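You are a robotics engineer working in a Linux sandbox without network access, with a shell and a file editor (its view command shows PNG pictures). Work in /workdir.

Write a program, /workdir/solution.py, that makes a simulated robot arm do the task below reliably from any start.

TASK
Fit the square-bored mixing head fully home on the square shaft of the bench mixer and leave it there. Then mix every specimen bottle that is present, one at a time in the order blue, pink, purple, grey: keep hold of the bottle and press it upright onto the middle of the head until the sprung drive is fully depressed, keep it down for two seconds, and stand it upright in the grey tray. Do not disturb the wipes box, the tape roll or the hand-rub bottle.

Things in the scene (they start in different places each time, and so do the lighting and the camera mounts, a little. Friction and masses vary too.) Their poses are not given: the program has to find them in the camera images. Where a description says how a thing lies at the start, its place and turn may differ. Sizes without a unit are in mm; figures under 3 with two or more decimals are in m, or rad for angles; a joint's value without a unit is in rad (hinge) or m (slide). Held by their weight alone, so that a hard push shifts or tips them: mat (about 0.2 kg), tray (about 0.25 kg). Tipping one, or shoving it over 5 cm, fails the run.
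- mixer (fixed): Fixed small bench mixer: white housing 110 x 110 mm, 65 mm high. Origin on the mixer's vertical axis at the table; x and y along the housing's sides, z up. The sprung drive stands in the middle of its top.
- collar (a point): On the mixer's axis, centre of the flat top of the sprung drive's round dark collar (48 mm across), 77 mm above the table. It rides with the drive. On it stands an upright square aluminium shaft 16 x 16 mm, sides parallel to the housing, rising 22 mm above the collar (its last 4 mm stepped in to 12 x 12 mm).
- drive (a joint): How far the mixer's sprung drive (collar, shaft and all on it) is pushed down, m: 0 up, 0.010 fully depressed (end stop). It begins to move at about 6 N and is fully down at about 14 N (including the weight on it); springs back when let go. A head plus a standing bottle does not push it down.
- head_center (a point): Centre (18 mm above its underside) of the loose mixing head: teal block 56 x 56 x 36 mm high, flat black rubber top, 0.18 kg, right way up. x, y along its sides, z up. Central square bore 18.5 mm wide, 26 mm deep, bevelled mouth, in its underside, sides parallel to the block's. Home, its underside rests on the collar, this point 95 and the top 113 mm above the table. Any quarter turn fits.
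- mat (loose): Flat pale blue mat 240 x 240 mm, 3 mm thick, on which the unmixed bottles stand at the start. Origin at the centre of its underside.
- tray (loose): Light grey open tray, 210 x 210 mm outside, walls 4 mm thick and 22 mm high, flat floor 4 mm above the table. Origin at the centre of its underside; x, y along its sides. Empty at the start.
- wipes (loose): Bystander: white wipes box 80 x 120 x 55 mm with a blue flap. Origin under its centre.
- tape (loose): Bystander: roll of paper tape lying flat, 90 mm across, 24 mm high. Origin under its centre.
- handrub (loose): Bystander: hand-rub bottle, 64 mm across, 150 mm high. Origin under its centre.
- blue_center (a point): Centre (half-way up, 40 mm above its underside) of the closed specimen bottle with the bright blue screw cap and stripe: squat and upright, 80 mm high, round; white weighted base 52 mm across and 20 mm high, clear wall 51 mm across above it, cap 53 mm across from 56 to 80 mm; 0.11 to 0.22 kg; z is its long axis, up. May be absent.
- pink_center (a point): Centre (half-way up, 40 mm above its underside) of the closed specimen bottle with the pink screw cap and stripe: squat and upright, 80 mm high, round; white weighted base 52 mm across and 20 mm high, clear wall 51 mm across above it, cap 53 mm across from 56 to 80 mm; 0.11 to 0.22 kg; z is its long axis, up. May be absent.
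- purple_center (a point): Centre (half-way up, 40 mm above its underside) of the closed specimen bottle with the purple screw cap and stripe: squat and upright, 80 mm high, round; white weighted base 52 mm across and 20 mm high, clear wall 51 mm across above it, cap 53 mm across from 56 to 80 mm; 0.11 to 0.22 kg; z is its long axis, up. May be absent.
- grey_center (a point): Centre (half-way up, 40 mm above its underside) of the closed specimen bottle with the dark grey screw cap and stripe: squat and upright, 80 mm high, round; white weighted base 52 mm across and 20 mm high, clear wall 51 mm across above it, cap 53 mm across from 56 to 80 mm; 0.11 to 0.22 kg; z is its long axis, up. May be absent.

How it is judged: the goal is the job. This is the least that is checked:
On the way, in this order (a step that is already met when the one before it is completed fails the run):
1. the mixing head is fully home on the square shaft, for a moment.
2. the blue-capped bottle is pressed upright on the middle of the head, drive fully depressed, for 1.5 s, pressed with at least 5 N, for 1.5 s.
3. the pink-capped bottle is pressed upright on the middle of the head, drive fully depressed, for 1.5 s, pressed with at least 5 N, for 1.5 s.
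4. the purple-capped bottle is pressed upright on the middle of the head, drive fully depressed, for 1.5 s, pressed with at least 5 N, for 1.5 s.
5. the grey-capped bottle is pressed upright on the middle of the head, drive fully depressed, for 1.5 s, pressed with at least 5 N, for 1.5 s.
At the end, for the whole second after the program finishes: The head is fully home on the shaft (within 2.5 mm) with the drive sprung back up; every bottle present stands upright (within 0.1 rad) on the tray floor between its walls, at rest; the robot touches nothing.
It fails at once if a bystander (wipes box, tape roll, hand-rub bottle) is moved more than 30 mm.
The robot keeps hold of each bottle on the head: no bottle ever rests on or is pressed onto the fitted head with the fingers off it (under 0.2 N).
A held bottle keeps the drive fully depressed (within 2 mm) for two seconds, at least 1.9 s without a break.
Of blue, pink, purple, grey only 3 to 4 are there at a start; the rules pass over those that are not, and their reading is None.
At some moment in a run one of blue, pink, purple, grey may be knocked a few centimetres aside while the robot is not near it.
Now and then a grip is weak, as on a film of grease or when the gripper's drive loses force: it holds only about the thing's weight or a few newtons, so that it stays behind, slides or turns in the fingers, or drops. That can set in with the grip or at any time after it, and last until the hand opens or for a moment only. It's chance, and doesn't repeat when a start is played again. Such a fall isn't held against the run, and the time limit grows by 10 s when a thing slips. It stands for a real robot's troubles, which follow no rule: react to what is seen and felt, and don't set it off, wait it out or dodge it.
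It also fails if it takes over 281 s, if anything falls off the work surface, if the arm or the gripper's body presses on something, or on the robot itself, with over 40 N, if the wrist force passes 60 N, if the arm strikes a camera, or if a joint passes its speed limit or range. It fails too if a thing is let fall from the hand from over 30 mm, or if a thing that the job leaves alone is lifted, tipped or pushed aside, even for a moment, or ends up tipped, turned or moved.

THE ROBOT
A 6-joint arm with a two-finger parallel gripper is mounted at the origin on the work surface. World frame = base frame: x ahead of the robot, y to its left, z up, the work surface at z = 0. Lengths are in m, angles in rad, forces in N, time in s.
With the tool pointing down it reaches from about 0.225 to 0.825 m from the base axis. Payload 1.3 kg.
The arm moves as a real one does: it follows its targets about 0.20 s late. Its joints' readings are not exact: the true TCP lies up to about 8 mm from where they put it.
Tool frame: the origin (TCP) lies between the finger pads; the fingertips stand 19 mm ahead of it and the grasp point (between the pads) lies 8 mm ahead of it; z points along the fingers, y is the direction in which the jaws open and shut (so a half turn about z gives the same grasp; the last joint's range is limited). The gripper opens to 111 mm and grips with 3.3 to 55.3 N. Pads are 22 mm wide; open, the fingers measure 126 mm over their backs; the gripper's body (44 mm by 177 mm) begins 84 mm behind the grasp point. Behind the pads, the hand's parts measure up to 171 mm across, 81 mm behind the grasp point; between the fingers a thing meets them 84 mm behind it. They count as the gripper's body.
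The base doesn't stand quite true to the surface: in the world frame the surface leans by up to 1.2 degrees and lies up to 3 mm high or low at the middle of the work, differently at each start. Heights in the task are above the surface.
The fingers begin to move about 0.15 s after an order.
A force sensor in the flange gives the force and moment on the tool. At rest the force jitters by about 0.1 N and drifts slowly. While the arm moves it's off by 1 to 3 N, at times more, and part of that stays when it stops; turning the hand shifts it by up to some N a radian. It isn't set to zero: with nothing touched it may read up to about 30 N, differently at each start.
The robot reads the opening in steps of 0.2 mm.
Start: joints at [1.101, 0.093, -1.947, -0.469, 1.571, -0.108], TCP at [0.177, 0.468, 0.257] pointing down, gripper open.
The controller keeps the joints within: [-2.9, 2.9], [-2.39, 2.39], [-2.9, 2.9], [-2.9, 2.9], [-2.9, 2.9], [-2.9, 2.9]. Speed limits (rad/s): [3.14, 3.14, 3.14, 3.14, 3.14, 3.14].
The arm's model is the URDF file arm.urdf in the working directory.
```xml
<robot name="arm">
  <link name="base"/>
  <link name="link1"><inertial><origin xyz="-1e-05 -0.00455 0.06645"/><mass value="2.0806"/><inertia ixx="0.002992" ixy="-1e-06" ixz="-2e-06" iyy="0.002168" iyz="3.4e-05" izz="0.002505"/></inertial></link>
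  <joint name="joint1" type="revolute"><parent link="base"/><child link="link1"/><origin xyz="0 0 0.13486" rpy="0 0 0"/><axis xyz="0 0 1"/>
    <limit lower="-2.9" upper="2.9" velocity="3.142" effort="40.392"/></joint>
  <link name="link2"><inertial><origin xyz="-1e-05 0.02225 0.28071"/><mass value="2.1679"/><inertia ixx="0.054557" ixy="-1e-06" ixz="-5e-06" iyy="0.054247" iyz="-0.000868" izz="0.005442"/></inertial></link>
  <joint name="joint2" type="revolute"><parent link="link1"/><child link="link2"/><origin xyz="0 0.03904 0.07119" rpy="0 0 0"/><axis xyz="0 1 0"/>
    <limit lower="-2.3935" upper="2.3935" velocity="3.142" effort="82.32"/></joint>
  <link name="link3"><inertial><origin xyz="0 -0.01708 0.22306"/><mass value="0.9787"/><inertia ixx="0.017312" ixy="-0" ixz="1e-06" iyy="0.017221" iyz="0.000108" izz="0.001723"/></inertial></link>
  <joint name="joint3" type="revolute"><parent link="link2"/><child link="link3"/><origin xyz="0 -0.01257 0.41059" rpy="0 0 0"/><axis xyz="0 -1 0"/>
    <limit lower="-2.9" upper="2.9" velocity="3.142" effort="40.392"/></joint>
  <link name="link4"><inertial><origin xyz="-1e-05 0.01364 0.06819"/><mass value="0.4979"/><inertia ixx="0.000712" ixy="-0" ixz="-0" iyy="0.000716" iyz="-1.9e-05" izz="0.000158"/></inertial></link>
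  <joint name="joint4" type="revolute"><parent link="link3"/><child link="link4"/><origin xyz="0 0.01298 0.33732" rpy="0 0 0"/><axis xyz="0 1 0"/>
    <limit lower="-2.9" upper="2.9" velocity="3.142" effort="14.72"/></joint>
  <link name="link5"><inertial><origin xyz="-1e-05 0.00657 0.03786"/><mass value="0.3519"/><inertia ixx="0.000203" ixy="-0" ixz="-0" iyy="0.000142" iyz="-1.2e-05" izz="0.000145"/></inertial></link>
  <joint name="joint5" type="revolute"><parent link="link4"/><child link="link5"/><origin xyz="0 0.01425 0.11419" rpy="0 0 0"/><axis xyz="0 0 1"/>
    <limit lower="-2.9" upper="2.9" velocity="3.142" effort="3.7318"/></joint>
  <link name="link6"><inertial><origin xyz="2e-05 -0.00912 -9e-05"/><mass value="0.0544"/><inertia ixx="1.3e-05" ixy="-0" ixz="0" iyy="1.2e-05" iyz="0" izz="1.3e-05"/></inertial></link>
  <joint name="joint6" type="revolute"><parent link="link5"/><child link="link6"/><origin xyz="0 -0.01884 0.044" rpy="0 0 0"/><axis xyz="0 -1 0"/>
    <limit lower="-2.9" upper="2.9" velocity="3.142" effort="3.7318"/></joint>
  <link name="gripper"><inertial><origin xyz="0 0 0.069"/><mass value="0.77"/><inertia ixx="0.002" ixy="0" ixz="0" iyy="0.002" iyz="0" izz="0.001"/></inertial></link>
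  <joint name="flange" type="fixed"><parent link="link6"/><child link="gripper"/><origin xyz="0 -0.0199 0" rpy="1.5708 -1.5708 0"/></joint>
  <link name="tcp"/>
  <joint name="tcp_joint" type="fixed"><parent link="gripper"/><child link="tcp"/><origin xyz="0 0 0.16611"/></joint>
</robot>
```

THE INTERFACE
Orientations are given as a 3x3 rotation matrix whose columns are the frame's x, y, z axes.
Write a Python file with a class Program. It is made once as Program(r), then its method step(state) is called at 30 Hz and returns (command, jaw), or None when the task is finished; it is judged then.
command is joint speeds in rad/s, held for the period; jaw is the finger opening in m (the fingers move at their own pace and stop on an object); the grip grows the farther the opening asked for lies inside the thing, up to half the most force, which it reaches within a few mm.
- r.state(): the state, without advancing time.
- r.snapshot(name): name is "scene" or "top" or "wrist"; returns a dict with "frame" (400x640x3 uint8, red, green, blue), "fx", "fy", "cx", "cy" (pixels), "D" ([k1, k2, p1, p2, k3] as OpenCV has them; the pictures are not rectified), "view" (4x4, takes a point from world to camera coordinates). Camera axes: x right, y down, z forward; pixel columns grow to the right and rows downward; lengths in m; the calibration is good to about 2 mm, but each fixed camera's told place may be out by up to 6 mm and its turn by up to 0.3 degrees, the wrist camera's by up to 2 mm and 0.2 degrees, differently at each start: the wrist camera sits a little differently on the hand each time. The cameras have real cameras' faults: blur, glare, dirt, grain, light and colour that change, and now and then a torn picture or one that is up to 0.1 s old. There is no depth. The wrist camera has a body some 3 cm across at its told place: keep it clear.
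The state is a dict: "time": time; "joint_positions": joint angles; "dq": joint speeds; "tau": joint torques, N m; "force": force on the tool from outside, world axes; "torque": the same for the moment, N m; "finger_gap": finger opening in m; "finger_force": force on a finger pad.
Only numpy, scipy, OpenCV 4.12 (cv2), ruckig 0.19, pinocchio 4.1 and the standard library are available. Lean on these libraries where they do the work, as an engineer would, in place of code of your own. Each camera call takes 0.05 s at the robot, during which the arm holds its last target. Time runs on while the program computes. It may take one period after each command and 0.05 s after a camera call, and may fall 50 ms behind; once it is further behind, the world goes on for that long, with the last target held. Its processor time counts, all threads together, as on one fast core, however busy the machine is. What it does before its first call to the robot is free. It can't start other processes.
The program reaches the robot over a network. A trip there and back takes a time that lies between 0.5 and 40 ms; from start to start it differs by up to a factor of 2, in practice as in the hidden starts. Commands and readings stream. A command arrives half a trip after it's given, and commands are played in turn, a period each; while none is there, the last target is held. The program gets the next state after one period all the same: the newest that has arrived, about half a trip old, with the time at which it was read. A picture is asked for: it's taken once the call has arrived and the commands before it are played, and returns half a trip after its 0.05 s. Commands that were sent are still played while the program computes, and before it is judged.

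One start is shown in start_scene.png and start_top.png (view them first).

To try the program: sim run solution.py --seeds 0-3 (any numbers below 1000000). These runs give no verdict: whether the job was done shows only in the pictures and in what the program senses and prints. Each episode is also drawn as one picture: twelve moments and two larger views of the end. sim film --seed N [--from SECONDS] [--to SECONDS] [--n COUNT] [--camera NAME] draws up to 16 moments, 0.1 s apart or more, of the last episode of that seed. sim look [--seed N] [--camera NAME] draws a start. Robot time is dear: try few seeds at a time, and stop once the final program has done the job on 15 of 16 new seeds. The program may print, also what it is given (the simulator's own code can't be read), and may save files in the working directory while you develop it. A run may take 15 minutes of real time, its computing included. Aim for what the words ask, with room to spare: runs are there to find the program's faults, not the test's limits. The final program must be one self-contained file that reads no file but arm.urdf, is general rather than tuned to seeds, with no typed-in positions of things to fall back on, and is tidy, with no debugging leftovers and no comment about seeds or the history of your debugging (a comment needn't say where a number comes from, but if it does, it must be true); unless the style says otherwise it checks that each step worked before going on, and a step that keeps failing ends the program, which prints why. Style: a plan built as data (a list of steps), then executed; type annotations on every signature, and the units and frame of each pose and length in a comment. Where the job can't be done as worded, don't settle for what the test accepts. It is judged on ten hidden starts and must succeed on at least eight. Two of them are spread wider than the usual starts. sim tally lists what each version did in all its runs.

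View /workdir/start_scene.png

View /workdir/start_top.png

```bash
cd /workdir; ls -la; sim --help; sim run --help; sim look --help; sim film --help; nproc; python3 --version; cat arm.urdf | head -50
```

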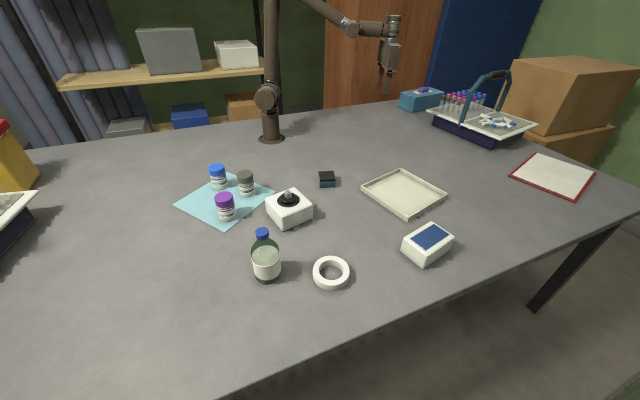

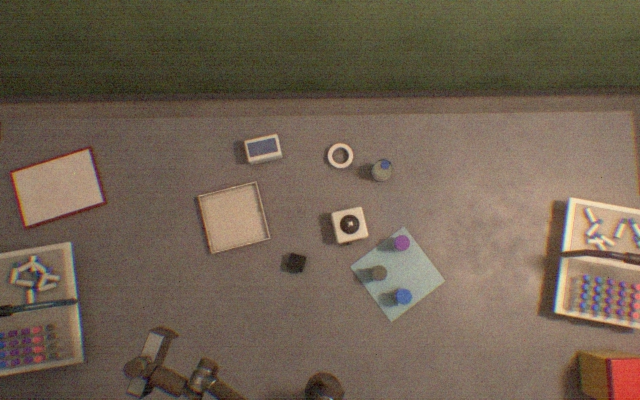

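```text
total 768
drwxr-xr-x  3 agent agent   4096 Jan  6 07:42 .
drwxr-xr-x 23 root  root    4096 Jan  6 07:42 ..
-rw-r--r--  1 agent agent   3042 Jan  1  1970 arm.urdf
drwxr-xr-x  2 agent agent   4096 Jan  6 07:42 pics
-rw-r--r--  1 agent agent 308546 Jan  1  1970 start_scene.png
-rw-r--r--  1 agent agent 458213 Jan  1  1970 start_top.png
usage: sim [-h] {run,look,film,tally} ...

positional arguments:
  {run,look,film,tally}

options:
  -h, --help            show this help message and exit
usage: sim run [-h] [--seeds SEEDS] [--film] program

positional arguments:
  program

options:
  -h, --help     show this help message and exit
  --seeds SEEDS
  --film
usage: sim look [-h] [--seed SEED] [--camera CAMERA]

options:
  -h, --help       show this help message and exit
  --seed SEED
  --camera CAMERA
usage: sim film [-h] [--seed SEED] [--from START] [--to STOP] [--n N]
                [--camera CAMERA]

options:
  -h, --help       show this help message and exit
  --seed SEED
  --from START
  --to STOP
  --n N
  --camera CAMERA
4
Python 3.13.15
<robot name="arm">
  <link name="base"/>
  <link name="link1"><inertial><origin xyz="-1e-05 -0.00455 0.06645"/><mass value="2.0806"/><inertia ixx="0.002992" ixy="-1e-06" ixz="-2e-06" iyy="0.002168" iyz="3.4e-05" izz="0.002505"/></inertial></link>
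  <joint name="joint1" type="revolute"><parent link="base"/><child link="link1"/><origin xyz="0 0 0.13486" rpy="0 0 0"/><axis xyz="0 0 1"/>
    <limit lower="-2.9" upper="2.9" velocity="3.142" effort="40.392"/></joint>
  <link name="link2"><inertial><origin xyz="-1e-05 0.02225 0.28071"/><mass value="2.1679"/><inertia ixx="0.054557" ixy="-1e-06" ixz="-5e-06" iyy="0.054247" iyz="-0.000868" izz="0.005442"/></inertial></link>
  <joint name="joint2" type="revolute"><parent link="link1"/><child link="link2"/><origin xyz="0 0.03904 0.07119" rpy="0 0 0"/><axis xyz="0 1 0"/>
    <limit lower="-2.3935" upper="2.3935" velocity="3.142" effort="82.32"/></joint>
  <link name="link3"><inertial><origin xyz="0 -0.01708 0.22306"/><mass value="0.9787"/><inertia ixx="0.017312" ixy="-0" ixz="1e-06" iyy="0.017221" iyz="0.000108" izz="0.001723"/></inertial></link>
  <joint name="joint3" type="revolute"><parent link="link2"/><child link="link3"/><origin xyz="0 -0.01257 0.41059" rpy="0 0 0"/><axis xyz="0 -1 0"/>
    <limit lower="-2.9" upper="2.9" velocity="3.142" effort="40.392"/></joint>
  <link name="link4"><inertial><origin xyz="-1e-05 0.01364 0.06819"/><mass value="0.4979"/><inertia ixx="0.000712" ixy="-0" ixz="-0" iyy="0.000716" iyz="-1.9e-05" izz="0.000158"/></inertial></link>
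  <joint name="joint4" type="revolute"><parent link="link3"/><child link="link4"/><origin xyz="0 0.01298 0.33732" rpy="0 0 0"/><axis xyz="0 1 0"/>
    <limit lower="-2.9" upper="2.9" velocity="3.142" effort="14.72"/></joint>
  <link name="link5"><inertial><origin xyz="-1e-05 0.00657 0.03786"/><mass value="0.3519"/><inertia ixx="0.000203" ixy="-0" ixz="-0" iyy="0.000142" iyz="-1.2e-05" izz="0.000145"/></inertial></link>
  <joint name="joint5" type="revolute"><parent link="link4"/><child link="link5"/><origin xyz="0 0.01425 0.11419" rpy="0 0 0"/><axis xyz="0 0 1"/>
    <limit lower="-2.9" upper="2.9" velocity="3.142" effort="3.7318"/></joint>
  <link name="link6"><inertial><origin xyz="2e-05 -0.00912 -9e-05"/><mass value="0.0544"/><inertia ixx="1.3e-05" ixy="-0" ixz="0" iyy="1.2e-05" iyz="0" izz="1.3e-05"/></inertial></link>
  <joint name="joint6" type="revolute"><parent link="link5"/><child link="link6"/><origin xyz="0 -0.01884 0.044" rpy="0 0 0"/><axis xyz="0 -1 0"/>
    <limit lower="-2.9" upper="2.9" velocity="3.142" effort="3.7318"/></joint>
  <link name="gripper"><inertial><origin xyz="0 0 0.069"/><mass value="0.77"/><inertia ixx="0.002" ixy="0" ixz="0" iyy="0.002" iyz="0" izz="0.001"/></inertial></link>
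  <joint name="flange" type="fixed"><parent link="link6"/><child link="gripper"/><origin xyz="0 -0.0199 0" rpy="1.5708 -1.5708 0"/></joint>
  <link name="tcp"/>
  <joint name="tcp_joint" type="fixed"><parent link="gripper"/><child link="tcp"/><origin xyz="0 0 0.16611"/></joint>
</robot>
```

```bash
cd /workdir; ls pics; for s in 1 2 3 4 5 6; do sim look --seed $s --camera top; done; sim look --seed 1 --camera wrist;  sim look --seed 1; ls pics; python3 -c "import cv2, pinocchio, ruckig, scipy; print(scipy.__version__)"; python3 -c "import matplotlib"; sim tally
```

```text
picture: /workdir/pics/look_1.png
picture: /workdir/pics/look_2.png
picture: /workdir/pics/look_3.png
picture: /workdir/pics/look_4.png
picture: /workdir/pics/look_5.png
picture: /workdir/pics/look_6.png
picture: /workdir/pics/look_7.png
picture: /workdir/pics/look_8.png
look_1.png
look_2.png
look_3.png
look_4.png
look_5.png
look_6.png
look_7.png
look_8.png
1.16.1
no runs yet
Traceback (most recent call last):
  File "<string>", line 1, in <module>
    import matplotlib
ModuleNotFoundError: No module named 'matplotlib'
```

```bash
cd /workdir; python3 -c "
import cv2,numpy as np
I=[cv2.imread(f'pics/look_{i}.png') for i in range(1,9)]
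print([i.shape for i in I])
cv2.imwrite('m.png',np.vstack([np.hstack(I[i:i+2]) for i in range(0,8,2)]))"
```

View /workdir/m.png

```text
[(400, 640, 3), (400, 640, 3), (400, 640, 3), (400, 640, 3), (400, 640, 3), (400, 640, 3), (400, 640, 3), (400, 640, 3)]
```

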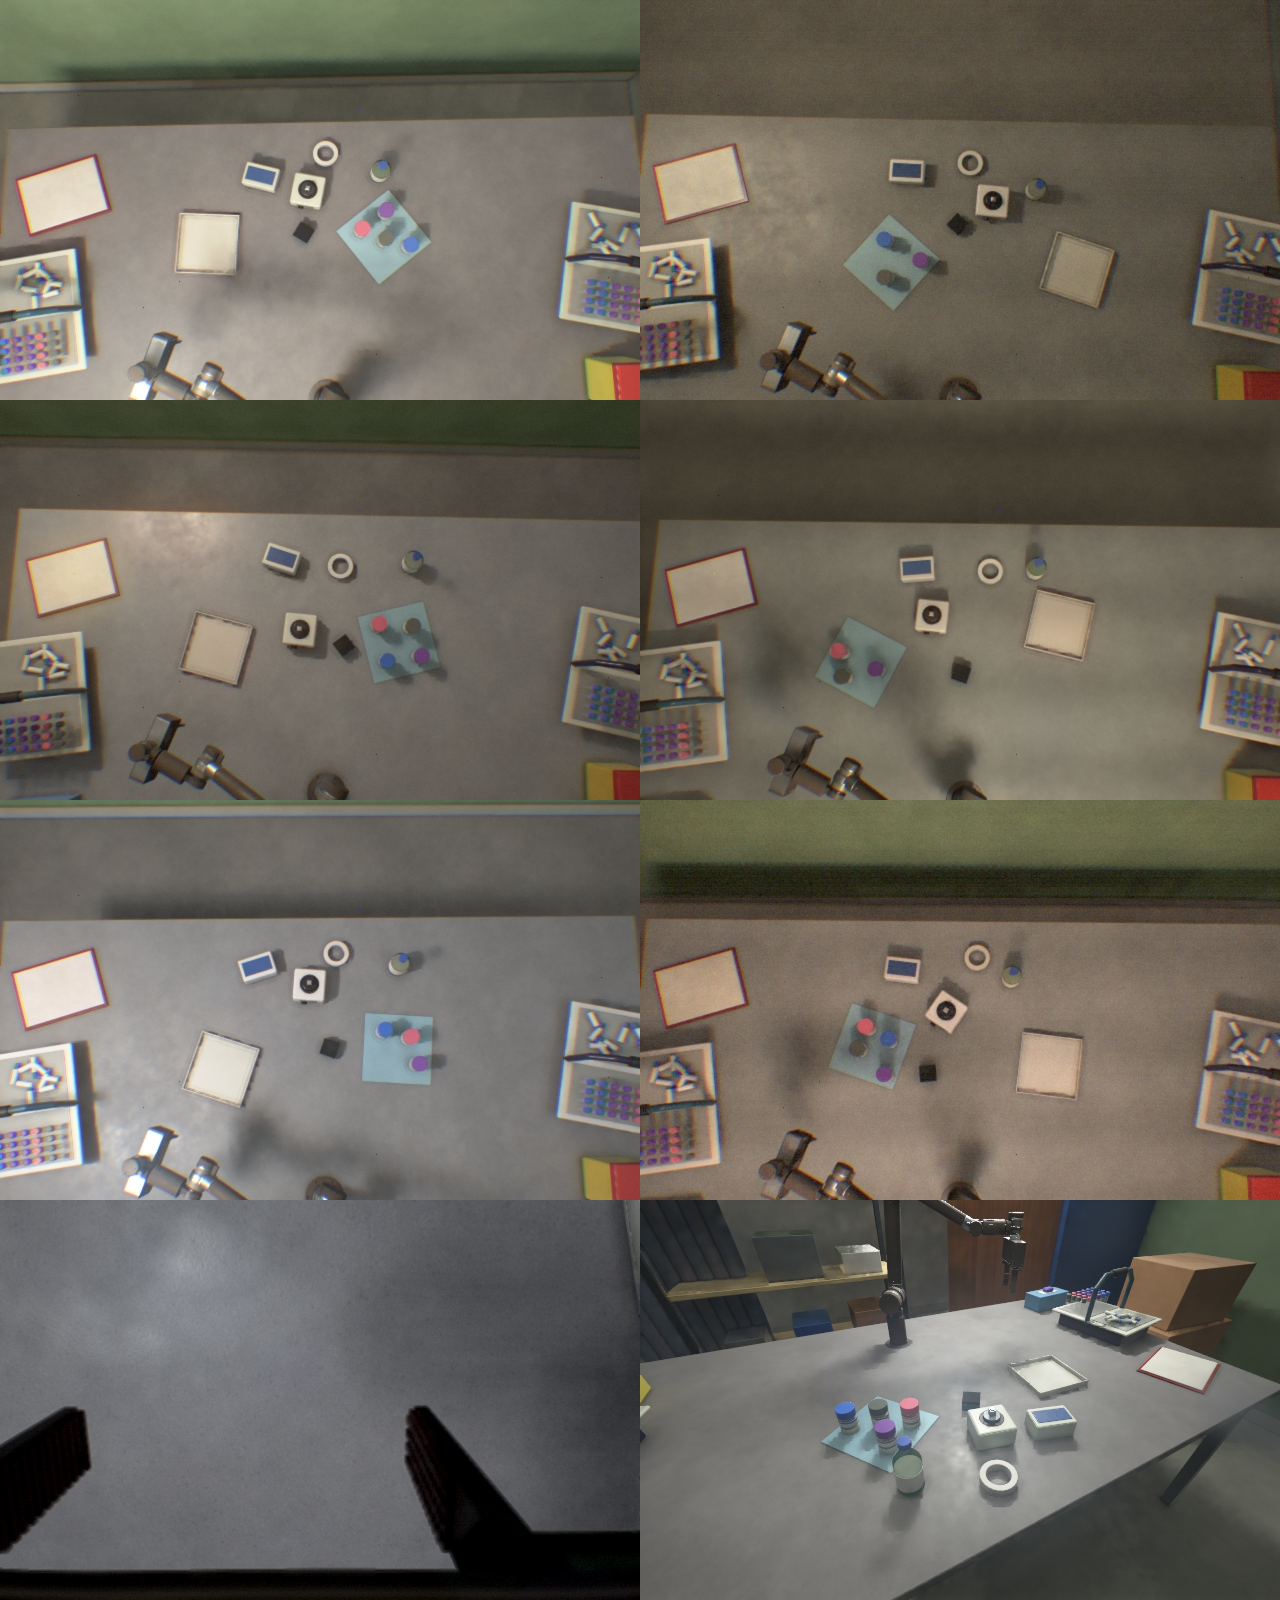

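```bash
mkdir -p /workdir/dev /workdir/data; cd /workdir; cat > dev/probe0.py <<'E'
import numpy as np, pickle, time, pinocchio as pin
np.set_printoptions(precision=4, suppress=True, linewidth=150)
class Program:
    def __init__(s, r):
        s.r=r; s.n=0
        m=pin.buildModelFromUrdf('arm.urdf'); d=m.createData()
        st=r.state(); print(st)
        pin.framesForwardKinematics(m,d,np.array(st['joint_positions'])); T=d.oMf[m.getFrameId('tcp')].homogeneous
        print(T)
        out={}
        for c in ('top','scene','wrist'):
            p=r.snapshot(c); out[c]=[p]+[r.snapshot(c) for _ in range(3)]
            print(c,{k:v for k,v in p.items() if k not in('frame','view')}); W=np.linalg.inv(p['view']); print(W)
            if c=='wrist': print(np.linalg.inv(T)@W)
            print(r.state()['time'])
        pickle.dump(out,open(f'data/p0_{time.time():.2f}.pkl','wb'))
    def step(s,state):
        s.n+=1
        if s.n>2: return None
        print(state['time'])
        return np.zeros(6),0.111
E
sim run dev/probe0.py --seeds 0-2; ls data pics
```

```text
seed 0: ran (2.12 s)
  peaks (forces smoothed over 0.04 s; joint_speed as a share of its limit): {'wrist_N': 1.98, 'joint_speed': 0.02}
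  printed:
    {'time': 0.0, 'joint_positions': array([ 1.1029,  0.1039, -1.9537, -0.4598,  1.5731, -0.1076]), 'dq': array([ 0.0054, -0.0382,  0.0482, -0.0615, -0.0114, -0.0006]), 'tau': array([ -0.0289, -10.7314,   7.9931,  -1.8195,  -0.0035,   0.0054]), 'force': array([ 2.6621,  4.2865, -7.1269]), 'torque': array([ 0.1142, -0.1528, -0.0479]), 'finger_force': 0.0, 'finger_gap': 0.111163}
    [[ 0.3524  0.9358 -0.0143  0.1741]
     [ 0.9355 -0.3526 -0.0231  0.4647]
     [-0.0266 -0.0052 -0.9996  0.2476]
     [ 0.      0.      0.      1.    ]]
    top {'fx': 507.00000000000006, 'fy': 507.00000000000006, 'cx': 324.61111111111114, 'cy': 216.16666666666666, 'D': array([-0.0055,  0.    ,  0.    ,  0.    ,  0.    ])}
    [[-0.0073 -0.9906  0.1367  0.3783]
     [-0.9999  0.0087  0.0094 -0.0276]
     [-0.0105 -0.1366 -0.9906  1.7654]
     [ 0.      0.      0.      1.    ]]
    0.25
    scene {'fx': 275.22222222222223, 'fy': 275.22222222222223, 'cx': 319.5, 'cy': 199.5, 'D': array([-0.0033,  0.0014,  0.    ,  0.    ,  0.    ])}
    [[ 0.4163  0.5757 -0.7038  1.1738]
     [ 0.9091 -0.2517  0.3319 -0.2688]
     [ 0.014  -0.778  -0.6281  0.5836]
     [ 0.      0.      0.      1.    ]]
    0.4917
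    wrist {'fx': 492.4, 'fy': 492.4, 'cx': 318.6, 'cy': 160.5, 'D': array([ 0.16, -0.22,  0.  ,  0.  ,  0.  ])}
    [[ 0.9361 -0.3377 -0.0979  0.2201]
     [-0.3516 -0.9036 -0.2449  0.522 ]
     [-0.0058  0.2637 -0.9646  0.3907]
     [ 0.      0.      0.      1.    ]]
    [[ 0.0011 -0.9713 -0.2379  0.066 ]
     [ 1.      0.0012 -0.0003  0.0221]
     [ 0.0006 -0.2379  0.9713 -0.145 ]
     [ 0.      0.      0.      1.    ]]
    0.7417
    0.7417
    0.775
seed 1: ran (2.18 s)
  peaks (forces smoothed over 0.04 s; joint_speed as a share of its limit): {'wrist_N': 0.04, 'joint_speed': 0.0}
  printed:
    {'time': 0.0, 'joint_positions': array([ 1.1057,  0.0928, -1.9476, -0.4594,  1.5766, -0.1076]), 'dq': array([-0.0011, -0.0002,  0.0014,  0.0009,  0.0002,  0.0003]), 'tau': array([ -0.1599, -16.385 ,  12.0281,  -1.6292,  -0.0028,   0.0125]), 'force': array([ 0.409 , -4.6782, -1.8537]), 'torque': array([-0.0377,  0.0248, -0.0472]), 'finger_force': 0.0, 'finger_gap': 0.111163}
    [[ 0.3499  0.9367 -0.0098  0.1729]
     [ 0.9367 -0.35   -0.0065  0.467 ]
     [-0.0095 -0.0069 -0.9999  0.2558]
     [ 0.      0.      0.      1.    ]]
    top {'fx': 507.00000000000006, 'fy': 507.00000000000006, 'cx': 324.61111111111114, 'cy': 216.16666666666666, 'D': array([-0.0055,  0.    ,  0.    ,  0.    ,  0.    ])}
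    [[-0.0201 -0.9918  0.1263  0.3898]
     [-0.9998  0.0204  0.001   0.0046]
     [-0.0036 -0.1263 -0.992   1.7875]
     [ 0.      0.      0.      1.    ]]
    0.2583
    scene {'fx': 275.22222222222223, 'fy': 275.22222222222223, 'cx': 319.5, 'cy': 199.5, 'D': array([-0.0033,  0.0014,  0.    ,  0.    ,  0.    ])}
    [[ 0.451   0.523  -0.7232  1.1854]
     [ 0.8925 -0.2646  0.3653 -0.2831]
     [-0.0004 -0.8102 -0.5861  0.5363]
     [ 0.      0.      0.      1.    ]]
    0.525
    wrist {'fx': 492.4, 'fy': 492.4, 'cx': 318.6, 'cy': 160.5, 'D': array([ 0.16, -0.22,  0.  ,  0.  ,  0.  ])}
    [[ 0.937  -0.3371 -0.0919  0.2185]
     [-0.3493 -0.9092 -0.2265  0.5221]
     [-0.0072  0.2443 -0.9697  0.4012]
     [ 0.      0.      0.      1.    ]]
    [[ 0.0007 -0.972  -0.2351  0.0662]
     [ 1.      0.0007 -0.0002  0.0224]
     [ 0.0003 -0.2351  0.972  -0.1463]
     [ 0.      0.      0.      1.    ]]
    0.8
    0.8
    0.8333
seed 2: ran (2.12 s)
  peaks (forces smoothed over 0.04 s; joint_speed as a share of its limit): {'wrist_N': 1.97, 'joint_speed': 0.02}
  printed:
    {'time': 0.0, 'joint_positions': array([ 1.1014,  0.1039, -1.9537, -0.4598,  1.5724, -0.1076]), 'dq': array([ 0.0041, -0.0381,  0.0499, -0.0611, -0.0034, -0.0017]), 'tau': array([  0.0038, -10.7967,   7.9818,  -1.8201,  -0.0012,  -0.0097]), 'force': array([-0.2065, -1.2962, -6.2736]), 'torque': array([ 0.0511,  0.0874, -0.0179]), 'finger_force': 0.0, 'finger_gap': 0.111163}
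    [[ 0.3538  0.9352 -0.0137  0.175 ]
     [ 0.9349 -0.354  -0.0234  0.4644]
     [-0.0267 -0.0045 -0.9996  0.2476]
     [ 0.      0.      0.      1.    ]]
    top {'fx': 507.00000000000006, 'fy': 507.00000000000006, 'cx': 324.61111111111114, 'cy': 216.16666666666666, 'D': array([-0.0055,  0.    ,  0.    ,  0.    ,  0.    ])}
    [[ 0.0145 -0.9894  0.1446  0.3653]
     [-0.9999 -0.015  -0.0027 -0.0052]
     [ 0.0049 -0.1446 -0.9895  1.7878]
     [ 0.      0.      0.      1.    ]]
    0.25
    scene {'fx': 275.22222222222223, 'fy': 275.22222222222223, 'cx': 319.5, 'cy': 199.5, 'D': array([-0.0033,  0.0014,  0.    ,  0.    ,  0.    ])}
    [[ 0.4023  0.5713 -0.7153  1.1909]
     [ 0.9155 -0.2544  0.3117 -0.264 ]
     [-0.0039 -0.7803 -0.6254  0.5677]
     [ 0.      0.      0.      1.    ]]
    0.5
    wrist {'fx': 492.4, 'fy': 492.4, 'cx': 318.6, 'cy': 160.5, 'D': array([ 0.16, -0.22,  0.  ,  0.  ,  0.  ])}
    [[ 0.9355 -0.3396 -0.0979  0.2212]
     [-0.3534 -0.9029 -0.2449  0.5216]
     [-0.0052  0.2637 -0.9646  0.3907]
     [ 0.      0.      0.      1.    ]]
    [[ 0.0007 -0.9713 -0.2378  0.066 ]
     [ 1.      0.0009 -0.0005  0.0223]
     [ 0.0007 -0.2378  0.9713 -0.1451]
     [ 0.      0.      0.      1.    ]]
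    0.7417
    0.7417
    0.775
seed 0 drawn, picture: /workdir/pics/film_3_0.png
seed 1 drawn, picture: /workdir/pics/film_3_1.png
seed 2 drawn, picture: /workdir/pics/film_3_2.png
3 run
data:
p0_1799221571.69.pkl
p0_1799221572.32.pkl
p0_1799221572.80.pkl

pics:
film_3_0.png
film_3_1.png
film_3_2.png
look_1.png
look_2.png
look_3.png
look_4.png
look_5.png
look_6.png
look_7.png
look_8.png
```

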